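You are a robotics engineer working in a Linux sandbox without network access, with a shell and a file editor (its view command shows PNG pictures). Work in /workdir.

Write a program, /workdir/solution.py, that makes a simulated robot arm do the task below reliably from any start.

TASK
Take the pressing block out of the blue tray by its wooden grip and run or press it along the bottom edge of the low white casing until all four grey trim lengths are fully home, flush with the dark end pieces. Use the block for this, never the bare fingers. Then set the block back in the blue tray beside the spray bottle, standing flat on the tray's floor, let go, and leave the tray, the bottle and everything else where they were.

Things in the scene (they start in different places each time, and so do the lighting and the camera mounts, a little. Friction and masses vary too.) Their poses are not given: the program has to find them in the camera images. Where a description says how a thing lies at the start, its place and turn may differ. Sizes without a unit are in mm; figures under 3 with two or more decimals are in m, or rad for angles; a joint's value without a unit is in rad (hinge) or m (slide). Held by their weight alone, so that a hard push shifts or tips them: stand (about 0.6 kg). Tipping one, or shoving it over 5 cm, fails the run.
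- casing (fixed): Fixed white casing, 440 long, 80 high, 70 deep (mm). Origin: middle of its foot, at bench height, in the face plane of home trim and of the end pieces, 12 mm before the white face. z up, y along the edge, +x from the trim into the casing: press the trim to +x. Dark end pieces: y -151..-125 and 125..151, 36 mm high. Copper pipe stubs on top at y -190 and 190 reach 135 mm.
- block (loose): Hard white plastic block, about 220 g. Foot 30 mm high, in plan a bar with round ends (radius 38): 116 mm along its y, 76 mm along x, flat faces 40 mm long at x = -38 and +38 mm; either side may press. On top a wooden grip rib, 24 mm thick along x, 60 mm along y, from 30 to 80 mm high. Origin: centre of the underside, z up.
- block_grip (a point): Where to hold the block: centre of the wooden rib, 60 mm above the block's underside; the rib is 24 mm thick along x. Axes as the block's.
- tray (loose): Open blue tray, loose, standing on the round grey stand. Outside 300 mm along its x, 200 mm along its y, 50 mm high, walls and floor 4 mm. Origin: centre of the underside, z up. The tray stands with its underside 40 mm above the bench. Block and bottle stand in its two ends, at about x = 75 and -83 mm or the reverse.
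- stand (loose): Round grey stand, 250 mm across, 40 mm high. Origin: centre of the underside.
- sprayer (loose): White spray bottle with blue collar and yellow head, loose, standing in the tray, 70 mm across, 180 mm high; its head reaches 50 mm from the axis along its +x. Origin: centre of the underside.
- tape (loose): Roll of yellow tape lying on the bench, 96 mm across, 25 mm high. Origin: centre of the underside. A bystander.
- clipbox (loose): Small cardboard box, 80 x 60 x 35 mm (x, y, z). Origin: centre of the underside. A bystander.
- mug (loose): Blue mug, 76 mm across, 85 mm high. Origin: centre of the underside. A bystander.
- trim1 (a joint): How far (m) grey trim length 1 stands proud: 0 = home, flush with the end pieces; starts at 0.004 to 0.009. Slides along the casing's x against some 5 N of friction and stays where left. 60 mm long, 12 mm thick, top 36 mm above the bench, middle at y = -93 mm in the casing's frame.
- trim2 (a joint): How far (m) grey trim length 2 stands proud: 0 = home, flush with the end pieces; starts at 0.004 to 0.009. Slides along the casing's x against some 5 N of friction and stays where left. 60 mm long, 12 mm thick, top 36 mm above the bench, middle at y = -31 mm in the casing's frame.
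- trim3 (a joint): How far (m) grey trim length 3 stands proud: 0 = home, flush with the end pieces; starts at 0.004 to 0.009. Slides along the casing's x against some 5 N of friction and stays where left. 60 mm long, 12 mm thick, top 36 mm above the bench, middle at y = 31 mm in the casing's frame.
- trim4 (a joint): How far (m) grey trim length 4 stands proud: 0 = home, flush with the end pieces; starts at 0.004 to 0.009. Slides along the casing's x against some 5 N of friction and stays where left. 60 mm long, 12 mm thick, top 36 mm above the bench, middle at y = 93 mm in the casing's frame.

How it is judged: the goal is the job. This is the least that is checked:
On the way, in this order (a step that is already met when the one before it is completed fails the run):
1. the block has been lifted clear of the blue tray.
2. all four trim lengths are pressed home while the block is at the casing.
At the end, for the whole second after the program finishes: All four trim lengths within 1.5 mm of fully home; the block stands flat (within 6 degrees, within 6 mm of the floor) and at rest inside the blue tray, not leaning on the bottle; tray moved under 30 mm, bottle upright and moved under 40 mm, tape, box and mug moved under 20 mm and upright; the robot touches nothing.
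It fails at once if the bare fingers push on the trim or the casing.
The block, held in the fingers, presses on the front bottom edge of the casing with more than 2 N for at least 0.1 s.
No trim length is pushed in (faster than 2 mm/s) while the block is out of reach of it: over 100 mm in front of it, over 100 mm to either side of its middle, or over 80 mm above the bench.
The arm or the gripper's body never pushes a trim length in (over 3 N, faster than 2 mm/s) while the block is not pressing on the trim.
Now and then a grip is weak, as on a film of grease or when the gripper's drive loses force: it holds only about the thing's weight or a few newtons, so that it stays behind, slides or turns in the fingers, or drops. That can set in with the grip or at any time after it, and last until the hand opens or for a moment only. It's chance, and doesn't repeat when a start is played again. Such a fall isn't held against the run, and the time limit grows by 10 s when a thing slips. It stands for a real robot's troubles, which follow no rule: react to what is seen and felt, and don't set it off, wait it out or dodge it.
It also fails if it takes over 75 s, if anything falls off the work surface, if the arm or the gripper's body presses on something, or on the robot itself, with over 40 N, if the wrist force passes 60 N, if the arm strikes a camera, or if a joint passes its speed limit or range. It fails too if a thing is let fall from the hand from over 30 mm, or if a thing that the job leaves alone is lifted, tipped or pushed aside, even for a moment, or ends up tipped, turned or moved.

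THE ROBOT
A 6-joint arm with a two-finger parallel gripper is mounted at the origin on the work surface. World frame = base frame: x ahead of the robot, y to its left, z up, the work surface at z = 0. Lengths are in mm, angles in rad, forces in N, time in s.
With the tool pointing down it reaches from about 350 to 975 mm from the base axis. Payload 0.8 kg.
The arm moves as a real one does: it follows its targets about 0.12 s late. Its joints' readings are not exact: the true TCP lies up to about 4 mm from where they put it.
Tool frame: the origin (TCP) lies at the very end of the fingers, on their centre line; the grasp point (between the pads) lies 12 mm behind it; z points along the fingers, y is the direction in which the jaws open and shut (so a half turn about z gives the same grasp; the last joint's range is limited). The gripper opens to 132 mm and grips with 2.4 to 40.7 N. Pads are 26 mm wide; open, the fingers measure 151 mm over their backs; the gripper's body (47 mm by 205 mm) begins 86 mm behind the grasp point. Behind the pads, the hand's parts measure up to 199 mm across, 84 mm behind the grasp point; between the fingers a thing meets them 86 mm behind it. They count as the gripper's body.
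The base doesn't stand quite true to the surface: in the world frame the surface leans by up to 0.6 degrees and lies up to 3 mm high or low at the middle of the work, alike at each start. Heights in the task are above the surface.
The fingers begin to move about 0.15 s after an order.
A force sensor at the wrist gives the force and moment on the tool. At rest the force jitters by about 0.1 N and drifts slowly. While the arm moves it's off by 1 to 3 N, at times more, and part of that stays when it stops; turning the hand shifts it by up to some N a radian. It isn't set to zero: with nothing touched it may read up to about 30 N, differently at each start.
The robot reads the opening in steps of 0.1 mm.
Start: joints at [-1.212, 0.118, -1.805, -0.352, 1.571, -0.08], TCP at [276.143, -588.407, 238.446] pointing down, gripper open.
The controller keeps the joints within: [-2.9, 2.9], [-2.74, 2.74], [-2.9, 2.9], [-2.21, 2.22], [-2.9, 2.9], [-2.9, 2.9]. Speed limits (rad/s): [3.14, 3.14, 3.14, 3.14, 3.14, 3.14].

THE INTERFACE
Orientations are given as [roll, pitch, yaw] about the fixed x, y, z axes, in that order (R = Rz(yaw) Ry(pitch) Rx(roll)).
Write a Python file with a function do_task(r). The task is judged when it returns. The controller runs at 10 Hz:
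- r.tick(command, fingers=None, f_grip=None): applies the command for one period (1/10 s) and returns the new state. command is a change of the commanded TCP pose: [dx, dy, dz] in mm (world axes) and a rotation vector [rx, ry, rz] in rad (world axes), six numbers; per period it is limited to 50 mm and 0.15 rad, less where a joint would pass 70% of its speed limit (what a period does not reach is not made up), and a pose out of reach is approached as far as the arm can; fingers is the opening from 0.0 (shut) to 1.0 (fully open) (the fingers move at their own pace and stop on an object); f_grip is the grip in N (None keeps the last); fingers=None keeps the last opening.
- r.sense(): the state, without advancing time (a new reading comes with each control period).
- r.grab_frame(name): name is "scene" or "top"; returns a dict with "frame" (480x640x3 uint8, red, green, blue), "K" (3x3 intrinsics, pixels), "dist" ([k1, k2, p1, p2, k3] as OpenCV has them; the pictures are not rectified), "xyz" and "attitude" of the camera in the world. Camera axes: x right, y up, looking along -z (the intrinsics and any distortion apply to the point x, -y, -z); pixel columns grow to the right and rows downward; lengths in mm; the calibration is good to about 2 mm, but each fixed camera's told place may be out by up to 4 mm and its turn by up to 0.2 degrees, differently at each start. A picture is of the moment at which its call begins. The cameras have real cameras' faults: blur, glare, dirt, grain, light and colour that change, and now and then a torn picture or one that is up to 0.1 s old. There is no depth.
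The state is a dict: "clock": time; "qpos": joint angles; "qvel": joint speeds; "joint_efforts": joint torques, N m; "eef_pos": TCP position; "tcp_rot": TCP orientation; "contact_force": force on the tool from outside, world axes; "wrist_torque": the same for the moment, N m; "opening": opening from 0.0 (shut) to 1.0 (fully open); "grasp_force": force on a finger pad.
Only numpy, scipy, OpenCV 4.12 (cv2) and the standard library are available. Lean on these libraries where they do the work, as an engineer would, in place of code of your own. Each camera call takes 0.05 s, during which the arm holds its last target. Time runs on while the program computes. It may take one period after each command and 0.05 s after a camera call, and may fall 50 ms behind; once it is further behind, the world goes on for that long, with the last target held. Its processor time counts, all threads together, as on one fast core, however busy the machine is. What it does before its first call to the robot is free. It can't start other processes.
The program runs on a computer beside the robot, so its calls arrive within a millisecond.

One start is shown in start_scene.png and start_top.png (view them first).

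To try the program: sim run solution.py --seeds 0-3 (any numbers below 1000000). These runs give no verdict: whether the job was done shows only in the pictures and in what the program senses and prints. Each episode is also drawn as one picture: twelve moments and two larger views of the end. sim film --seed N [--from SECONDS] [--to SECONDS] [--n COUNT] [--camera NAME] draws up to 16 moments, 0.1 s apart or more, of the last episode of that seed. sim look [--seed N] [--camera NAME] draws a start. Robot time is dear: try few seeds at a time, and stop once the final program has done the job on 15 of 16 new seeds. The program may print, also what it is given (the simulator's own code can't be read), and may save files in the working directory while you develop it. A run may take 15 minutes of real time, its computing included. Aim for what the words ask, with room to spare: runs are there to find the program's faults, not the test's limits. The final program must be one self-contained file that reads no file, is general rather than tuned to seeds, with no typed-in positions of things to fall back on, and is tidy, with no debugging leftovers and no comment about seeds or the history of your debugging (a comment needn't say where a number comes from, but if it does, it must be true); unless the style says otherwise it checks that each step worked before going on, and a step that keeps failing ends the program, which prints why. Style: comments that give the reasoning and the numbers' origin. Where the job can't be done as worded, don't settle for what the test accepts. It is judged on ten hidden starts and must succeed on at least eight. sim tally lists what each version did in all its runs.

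View /workdir/start_scene.png

View /workdir/start_top.png

```bash
cd /workdir; ls -la; sim --help; sim run --help; sim look --help; sim film --help; nproc; python3 -c "import matplotlib; print('mpl')"
```

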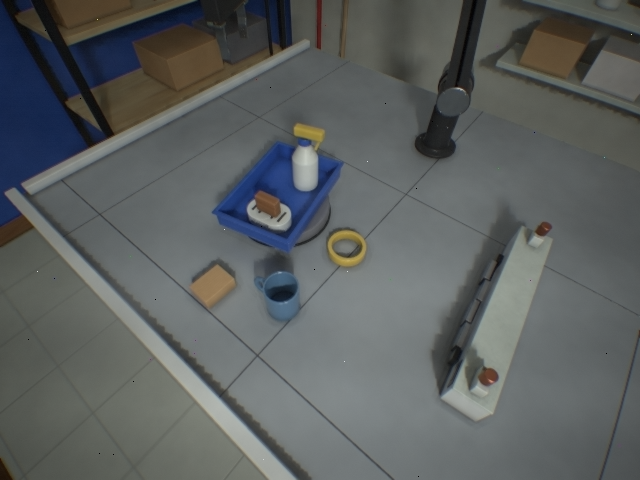

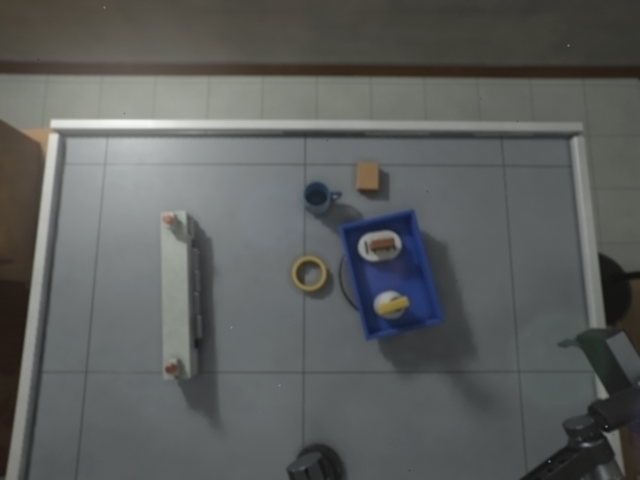

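```text
total 612
drwxr-xr-x  3 agent agent   4096 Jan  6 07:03 .
drwxr-xr-x 23 root  root    4096 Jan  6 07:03 ..
drwxr-xr-x  2 agent agent   4096 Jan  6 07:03 pics
-rw-r--r--  1 agent agent 331047 Jan  1  1970 start_scene.png
-rw-r--r--  1 agent agent 279386 Jan  1  1970 start_top.png
usage: sim [-h] {run,look,film,tally} ...

positional arguments:
  {run,look,film,tally}

options:
  -h, --help            show this help message and exit
usage: sim run [-h] [--seeds SEEDS] [--film] program

positional arguments:
  program

options:
  -h, --help     show this help message and exit
  --seeds SEEDS
  --film
usage: sim look [-h] [--seed SEED] [--camera CAMERA]

options:
  -h, --help       show this help message and exit
  --seed SEED
  --camera CAMERA
usage: sim film [-h] [--seed SEED] [--from START] [--to STOP] [--n N]
                [--camera CAMERA]

options:
  -h, --help       show this help message and exit
  --seed SEED
  --from START
  --to STOP
  --n N
  --camera CAMERA
4
Traceback (most recent call last):
  File "<string>", line 1, in <module>
    import matplotlib; print('mpl')
    ^^^^^^^^^^^^^^^^^
ModuleNotFoundError: No module named 'matplotlib'
```

```bash
cd /workdir; mkdir -p data; cat > grab.py <<'E'
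import numpy as np, pickle, time, os
def do_task(r):
    s=r.sense(); print(s)
    out={'state':s}
    for n in ('scene','top'):
        out[n]=[]
    for i in range(5):
        for n in ('scene','top'):
            out[n].append(r.grab_frame(n))
    for n in ('scene','top'):
        print({k:v for k,v in out[n][0].items() if k!='frame'})
    k=len(os.listdir('data'))
    pickle.dump(out,open('data/g_%d.pkl'%int(time.time()*1000),'wb'))
E
time sim run grab.py --seeds 0-1; ls data pics; sim look --seed 2; python3 -c "import cv2,scipy,sys;print(cv2.__version__,scipy.__version__,sys.version)"
```

```text
seed 0: ran (1.8 s)
  peaks (forces smoothed over 0.04 s; joint_speed as a share of its limit): {'wrist_N': 0.03, 'joint_speed': 0.0}
  printed:
    {'clock': 0.0, 'qpos': array([-1.20876521,  0.11820782, -1.80551631, -0.33700511,  1.5725647 ,
           -0.08000914]), 'qvel': array([ 0.00160082, -0.00267482,  0.00313645, -0.00131636, -0.00769006,
           -0.00063712]), 'joint_efforts': array([-5.95046535e-02, -1.90599828e+01,  1.51203281e+01, -1.80258510e+00,
           -4.30666408e-03,  8.87140156e-03]), 'eef_pos': array([ 276.97301004, -583.89410095,  235.41073544]), 'tcp_rot': array([-3.13855724,  0.01573042, -1.12874627]), 'contact_force': array([  7.43875149,  14.57990872, -24.43937539]), 'wrist_torque': array([ 0.44318311, -0.02258944,  0.12276316]), 'grasp_force': 0.0, 'opening': 1.0001057881215052}
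    {'K': array([[339.25,   0.  , 316.53],
           [  0.  , 338.33, 232.51],
           [  0.  ,   0.  ,   1.  ]]), 'dist': array([ 0.057, -0.05 ,  0.   ,  0.   ,  0.   ]), 'xyz': array([936.78327032, 293.00338731, 728.28026564]), 'attitude': array([ 6.22091759e-01, -1.76686632e-03,  2.27194002e+00])}
    {'K': array([[425.72,   0.  , 319.5 ],
           [  0.  , 425.72, 239.5 ],
           [  0.  ,   0.  ,   1.  ]]), 'dist': array([-0.05,  0.06,  0.  ,  0.  ,  0.  ]), 'xyz': array([ 418.81128889,  -18.42701171, 1215.2090852 ]), 'attitude': array([ 0.15256348, -0.00199814, -1.57670972])}
seed 1: ran (1.8 s)
  peaks (forces smoothed over 0.04 s; joint_speed as a share of its limit): {'wrist_N': 0.03, 'joint_speed': 0.0}
  printed:
    {'clock': 0.0, 'qpos': array([-1.20874826,  0.11822336, -1.80553995, -0.33702198,  1.57256949,
           -0.0799643 ]), 'qvel': array([ 0.00012846, -0.00163691,  0.00345048, -0.00051883, -0.00359291,
            0.00122067]), 'joint_efforts': array([ -0.05470687, -19.08899495,  15.13127835,  -1.79929943,
             0.02014179,   0.02062467]), 'eef_pos': array([ 276.98219546, -583.88439429,  235.38936012]), 'tcp_rot': array([-3.13855139,  0.0157524 , -1.12877414]), 'contact_force': array([  2.24927297, -13.69794229,  -6.2965865 ]), 'wrist_torque': array([0.04202934, 0.01307135, 0.0053151 ]), 'grasp_force': 0.0, 'opening': 1.0001057881215052}
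    {'K': array([[339.25,   0.  , 316.53],
           [  0.  , 338.33, 232.51],
           [  0.  ,   0.  ,   1.  ]]), 'dist': array([ 0.057, -0.05 ,  0.   ,  0.   ,  0.   ]), 'xyz': array([938.95664647, 271.00447983, 691.835483  ]), 'attitude': array([ 6.28213013e-01, -1.02873532e-03,  2.21268209e+00])}
    {'K': array([[425.72,   0.  , 319.5 ],
           [  0.  , 425.72, 239.5 ],
           [  0.  ,   0.  ,   1.  ]]), 'dist': array([-0.05,  0.06,  0.  ,  0.  ,  0.  ]), 'xyz': array([ 403.62682966,   -8.60884431, 1237.75459394]), 'attitude': array([ 0.16123211,  0.00264929, -1.59080921])}
2 run
data:
g_1799219008168.pkl
g_1799219008179.pkl

pics:
picture: /workdir/pics/look_1.png
4.12.0 1.16.1 3.13.15 (main, Aug  5 2026, 12:25:43) [GCC 15.3.0]

real	0m8.181s
user	0m0.036s
sys	0m0.004s
```

```bash
cd /workdir; sed -i 's/; print(s)//; s/^        print({k.*/        pass/' grab.py; for s in 2 3 4 5 6 7 8 9 10 11; do sim run grab.py --seeds $s >/dev/null; done; ls data; cat > v.py <<'E'
import pickle,glob,cv2,numpy as np,os
fs=sorted(glob.glob('data/g_*'))
for i,f in enumerate(fs): os.rename(f,'data/s%d.pkl'%i)
D=[pickle.load(open('data/s%d.pkl'%i,'rb')) for i in range(12)]
for n in('top','scene'):
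    ims=[d[n][0]['frame'] for d in D]
    m=np.vstack([np.hstack(ims[i:i+3]) for i in range(0,12,3)])
    cv2.imwrite(f'pics/all_{n}.png',m[...,::-1])
    for d in D: print(d[n][0]['xyz'].round(),d[n][0]['attitude'].round(2))
E
python3 v.py
```

View /workdir/pics/all_top.png

View /workdir/pics/all_scene.png

```text
g_1799219008168.pkl
g_1799219008179.pkl
g_1799219027032.pkl
g_1799219032871.pkl
g_1799219039510.pkl
g_1799219045586.pkl
g_1799219051516.pkl
g_1799219058412.pkl
g_1799219064786.pkl
g_1799219070822.pkl
g_1799219077217.pkl
g_1799219083877.pkl
[ 419.  -18. 1215.] [ 0.15 -0.   -1.58]
[ 404.   -9. 1238.] [ 0.16  0.   -1.59]
[ 413.    9. 1241.] [ 0.16 -0.03 -1.56]
[ 427.   -8. 1242.] [ 0.13  0.01 -1.55]
[ 404.  -21. 1242.] [ 0.16  0.01 -1.56]
[ 413.    4. 1229.] [ 0.15 -0.02 -1.59]
[ 441.  -23. 1230.] [ 0.14 -0.   -1.56]
[ 401.  -17. 1221.] [ 0.16  0.01 -1.54]
[4.350e+02 1.000e+00 1.232e+03] [ 0.13 -0.03 -1.55]
[ 412.  -10. 1242.] [ 0.16 -0.   -1.6 ]
[ 439.  -16. 1248.] [ 0.11 -0.01 -1.55]
[ 411.  -16. 1248.] [ 0.15  0.01 -1.58]
[937. 293. 728.] [ 0.62 -0.    2.27]
[939. 271. 692.] [ 0.63 -0.    2.21]
[957. 298. 716.] [0.65 0.02 2.27]
[955. 282. 717.] [0.63 0.01 2.25]
[953. 307. 715.] [0.66 0.01 2.22]
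[942. 280. 715.] [ 0.63 -0.01  2.3 ]
[938. 286. 721.] [0.62 0.   2.24]
[932. 274. 690.] [0.64 0.02 2.26]
[969. 291. 690.] [0.7  0.02 2.22]
[946. 299. 702.] [0.65 0.   2.28]
[940. 296. 713.] [0.61 0.   2.29]
[932. 309. 715.] [0.64 0.   2.28]
```

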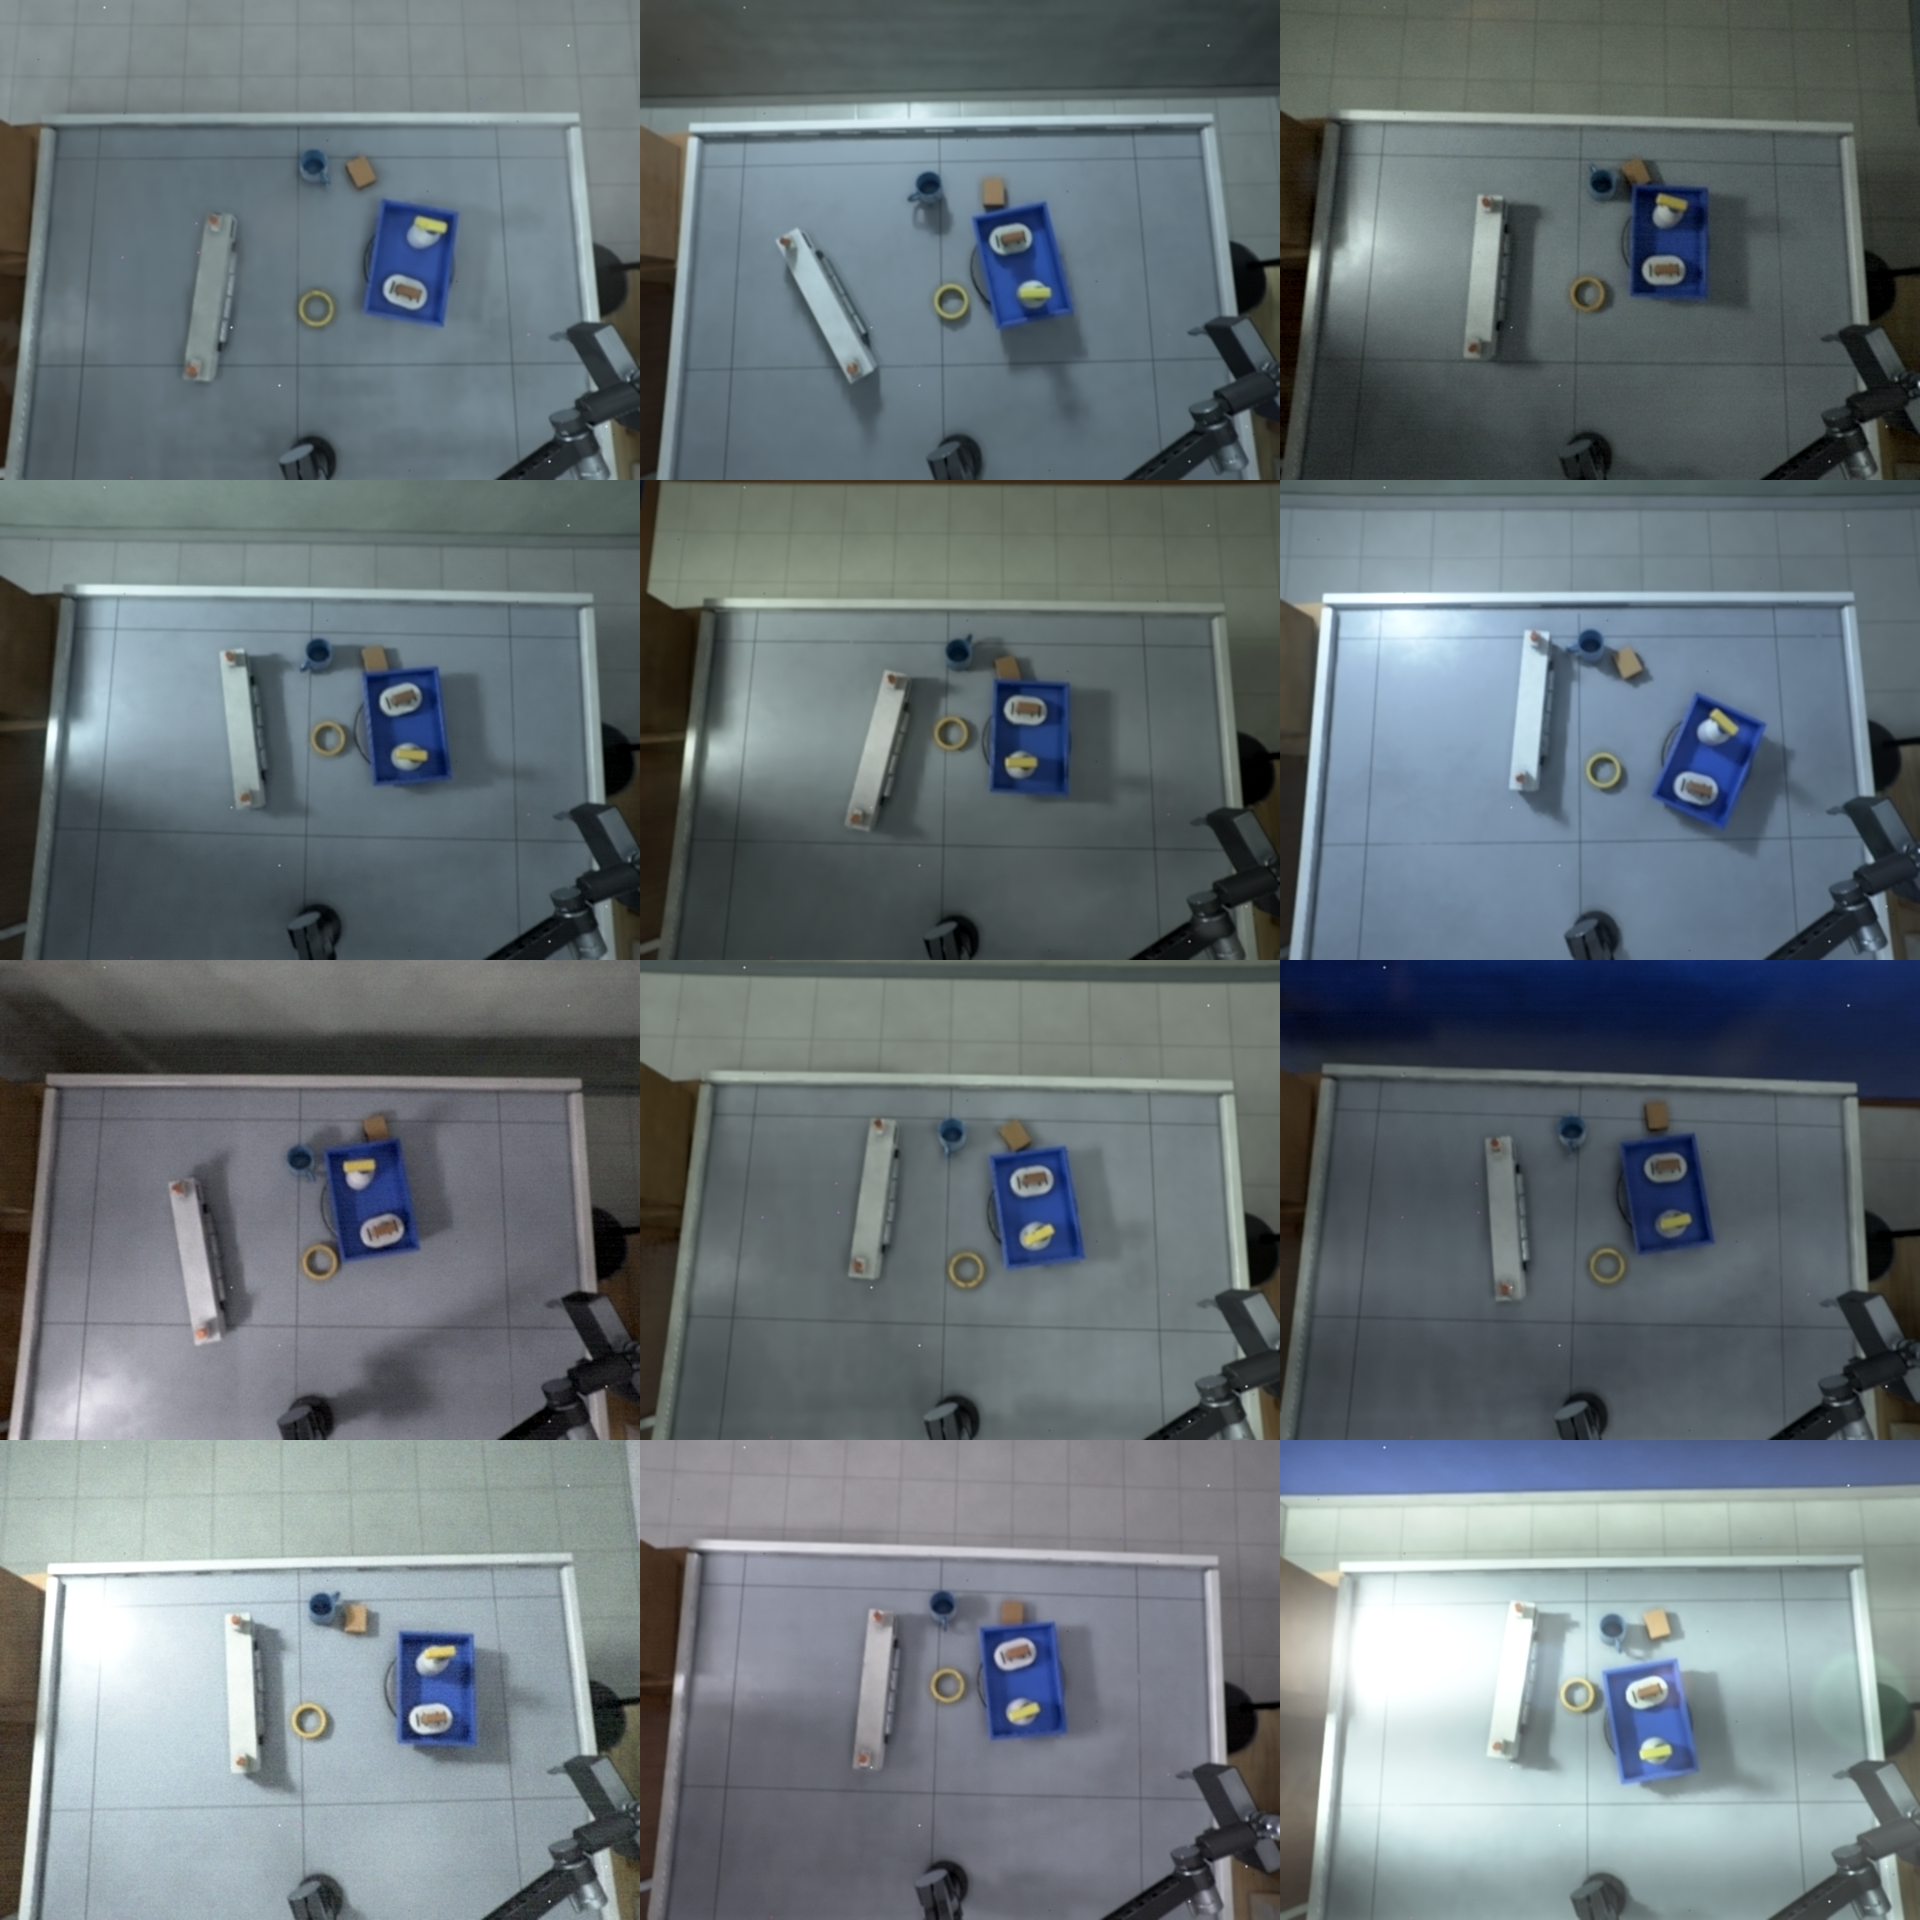

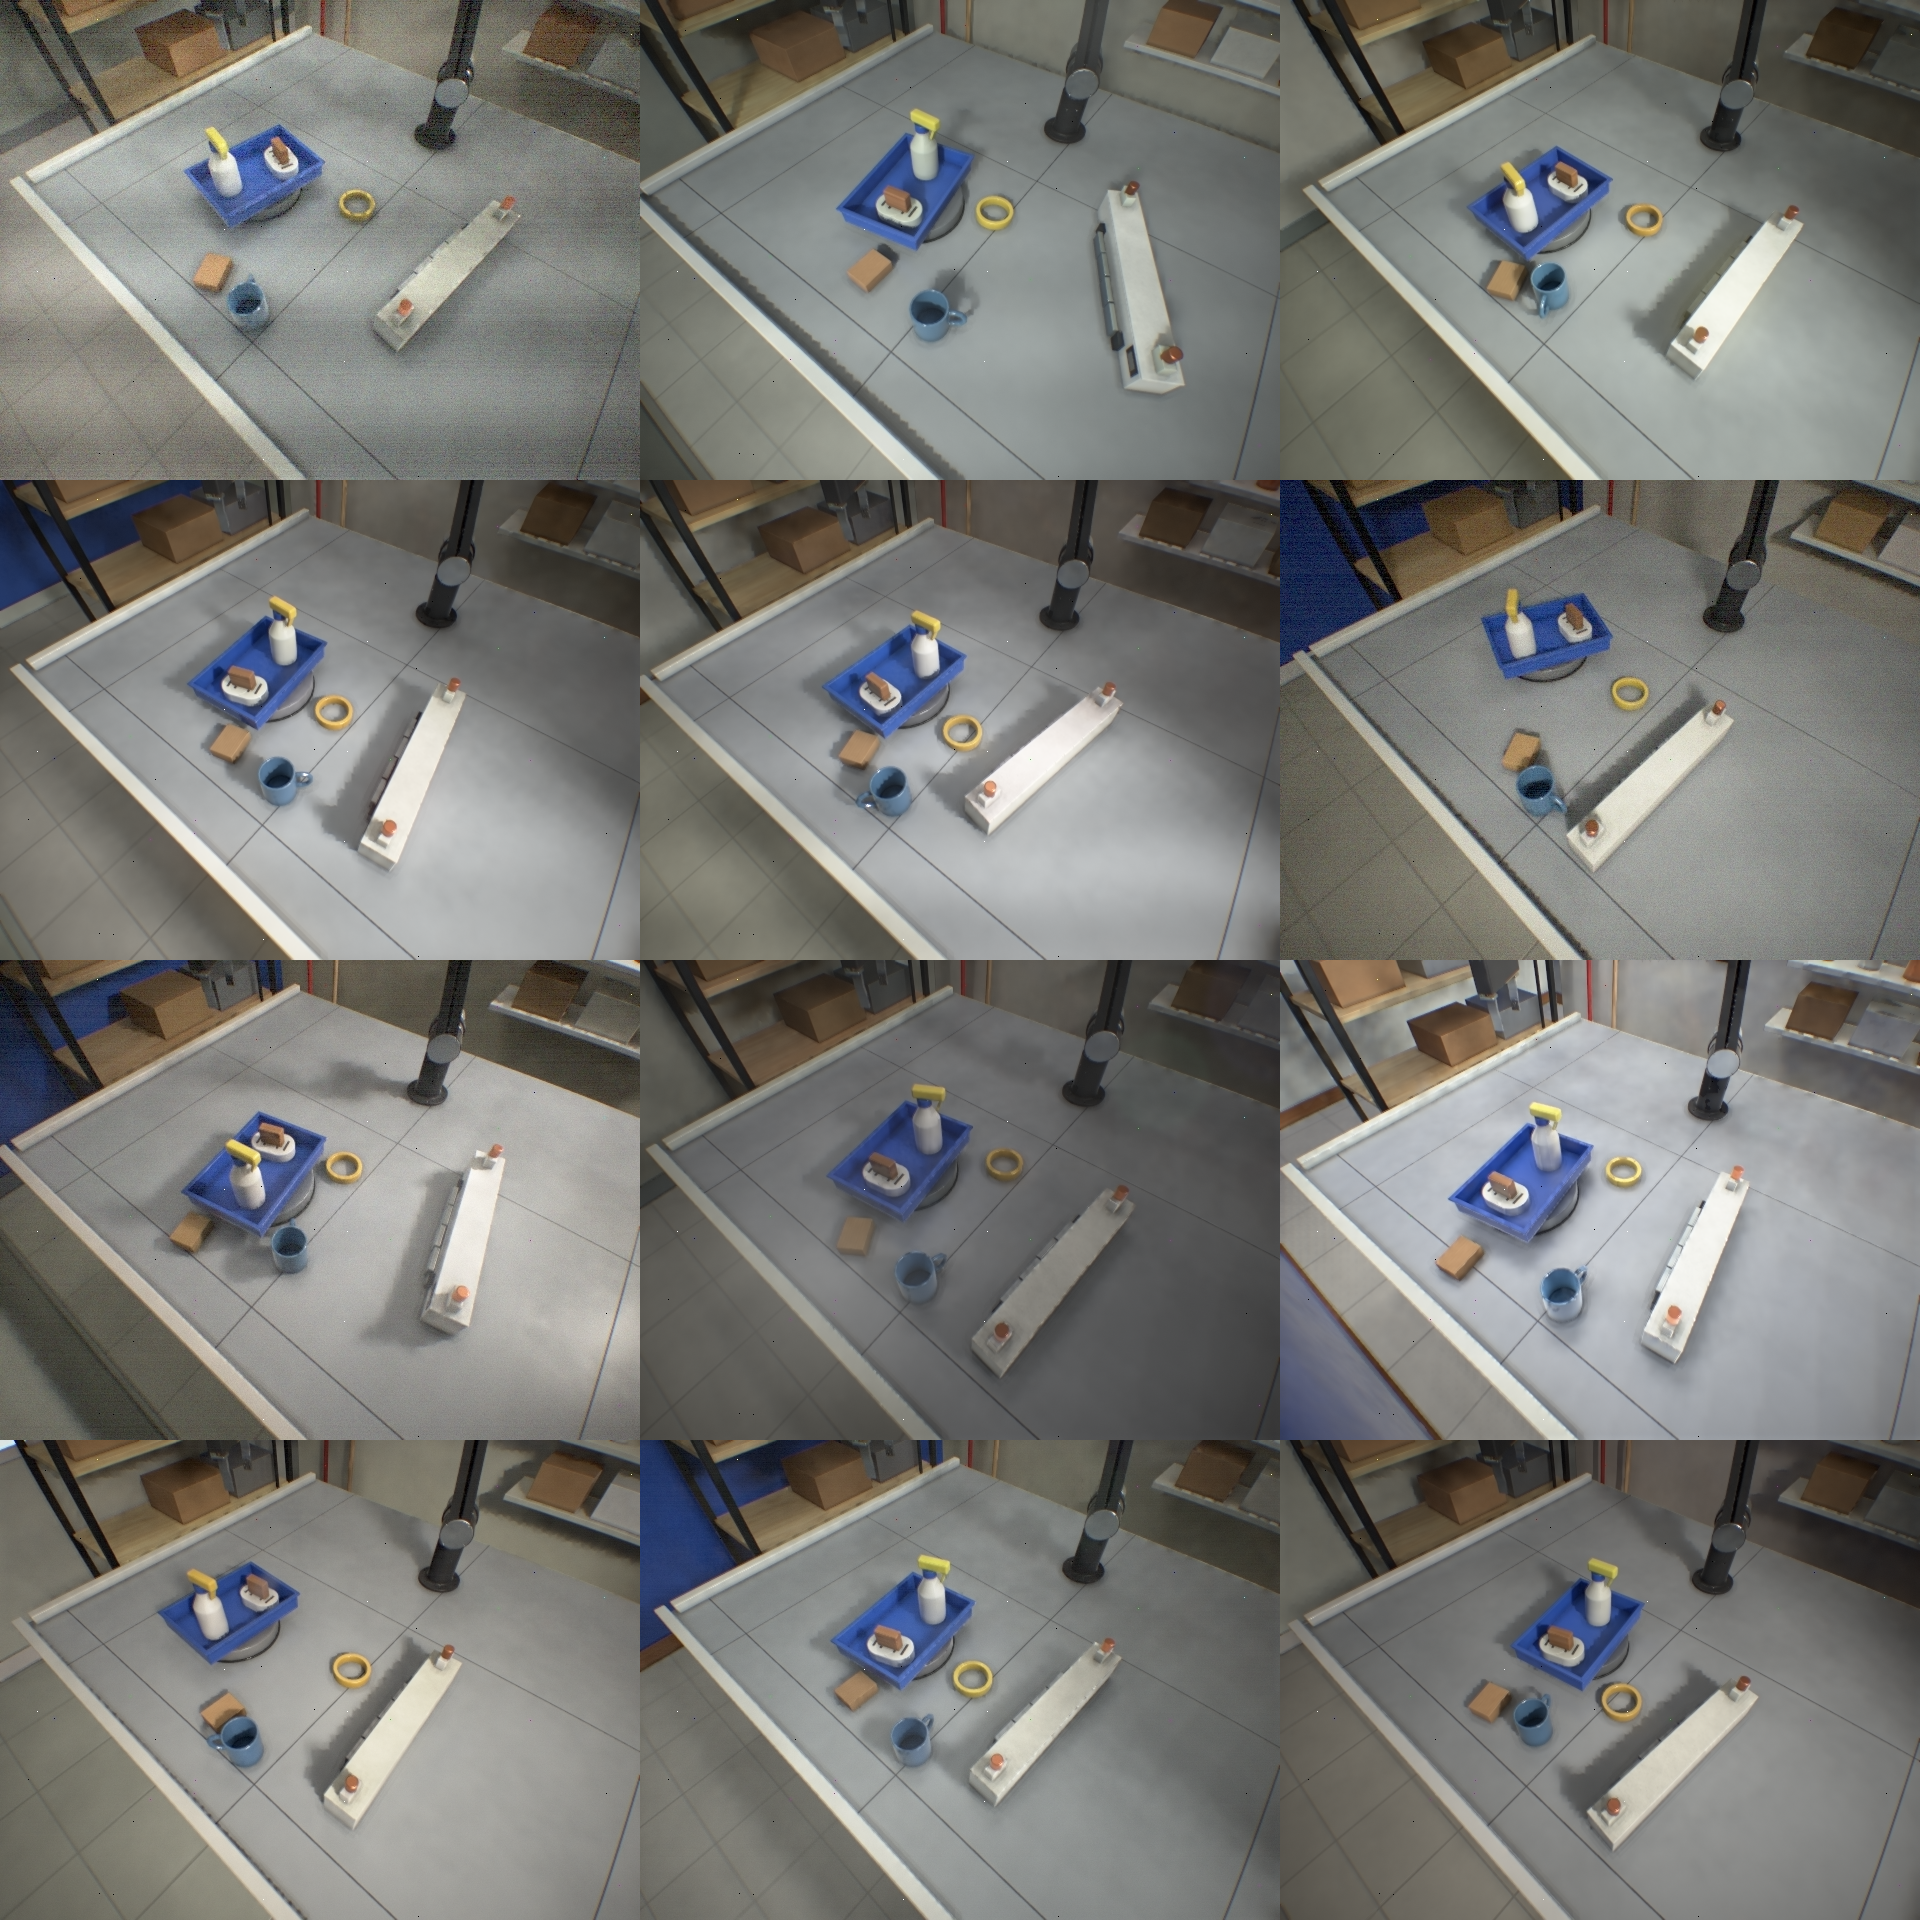

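```bash
cd /workdir; cat > cam.py <<'E'
import pickle,cv2,numpy as np
from scipy.spatial.transform import Rotation as Rot
def load(i): return pickle.load(open('data/s%d.pkl'%i,'rb'))
class Cam:
    def __init__(s,fr):
        f=fr[0]; s.im=np.median([x['frame'] for x in fr],axis=0).astype(np.uint8)
        s.K=f['K'];s.d=f['dist'];s.c=f['xyz'];s.R=Rot.from_euler('xyz',f['attitude']).as_matrix()@np.diag([1,-1,-1])
    def proj(s,P):
        P=np.asarray(P,float);q=(P-s.c)@s.R;x=q[...,:2]/q[...,2:];r2=(x**2).sum(-1,keepdims=True)
        x=x*(1+s.d[0]*r2+s.d[1]*r2**2);return x*[s.K[0,0],s.K[1,1]]+s.K[:2,2]
    def ortho(s,z,x0,x1,y0,y1,res):
        X,Y=np.meshgrid(np.arange(x1,x0,-res),np.arange(y1,y0,-res),indexing='ij')
        uv=s.proj(np.stack([X,Y,X*0+z],-1)).astype(np.float32)
        return cv2.remap(s.im,uv[...,0],uv[...,1],cv2.INTER_CUBIC)
E
python3 - <<'E'
from cam import *
rows=[]
for i in (1,4,11):
    d=load(i);rows.append(np.hstack([Cam(d[n]).ortho(80,200,900,-450,450,1.) for n in('top','scene')]))
cv2.imwrite('pics/o.png',np.vstack(rows)[...,::-1])
d=load(1);s=Cam(d['scene']).im
cv2.imwrite('pics/z.png',np.hstack([cv2.resize(s[170:410,430:570],None,fx=4,fy=4,interpolation=cv2.INTER_CUBIC),cv2.resize(s[100:260,190:340],None,fx=6,fy=6,interpolation=cv2.INTER_CUBIC)])[...,::-1])
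E
```

View /workdir/pics/o.png

View /workdir/pics/z.png

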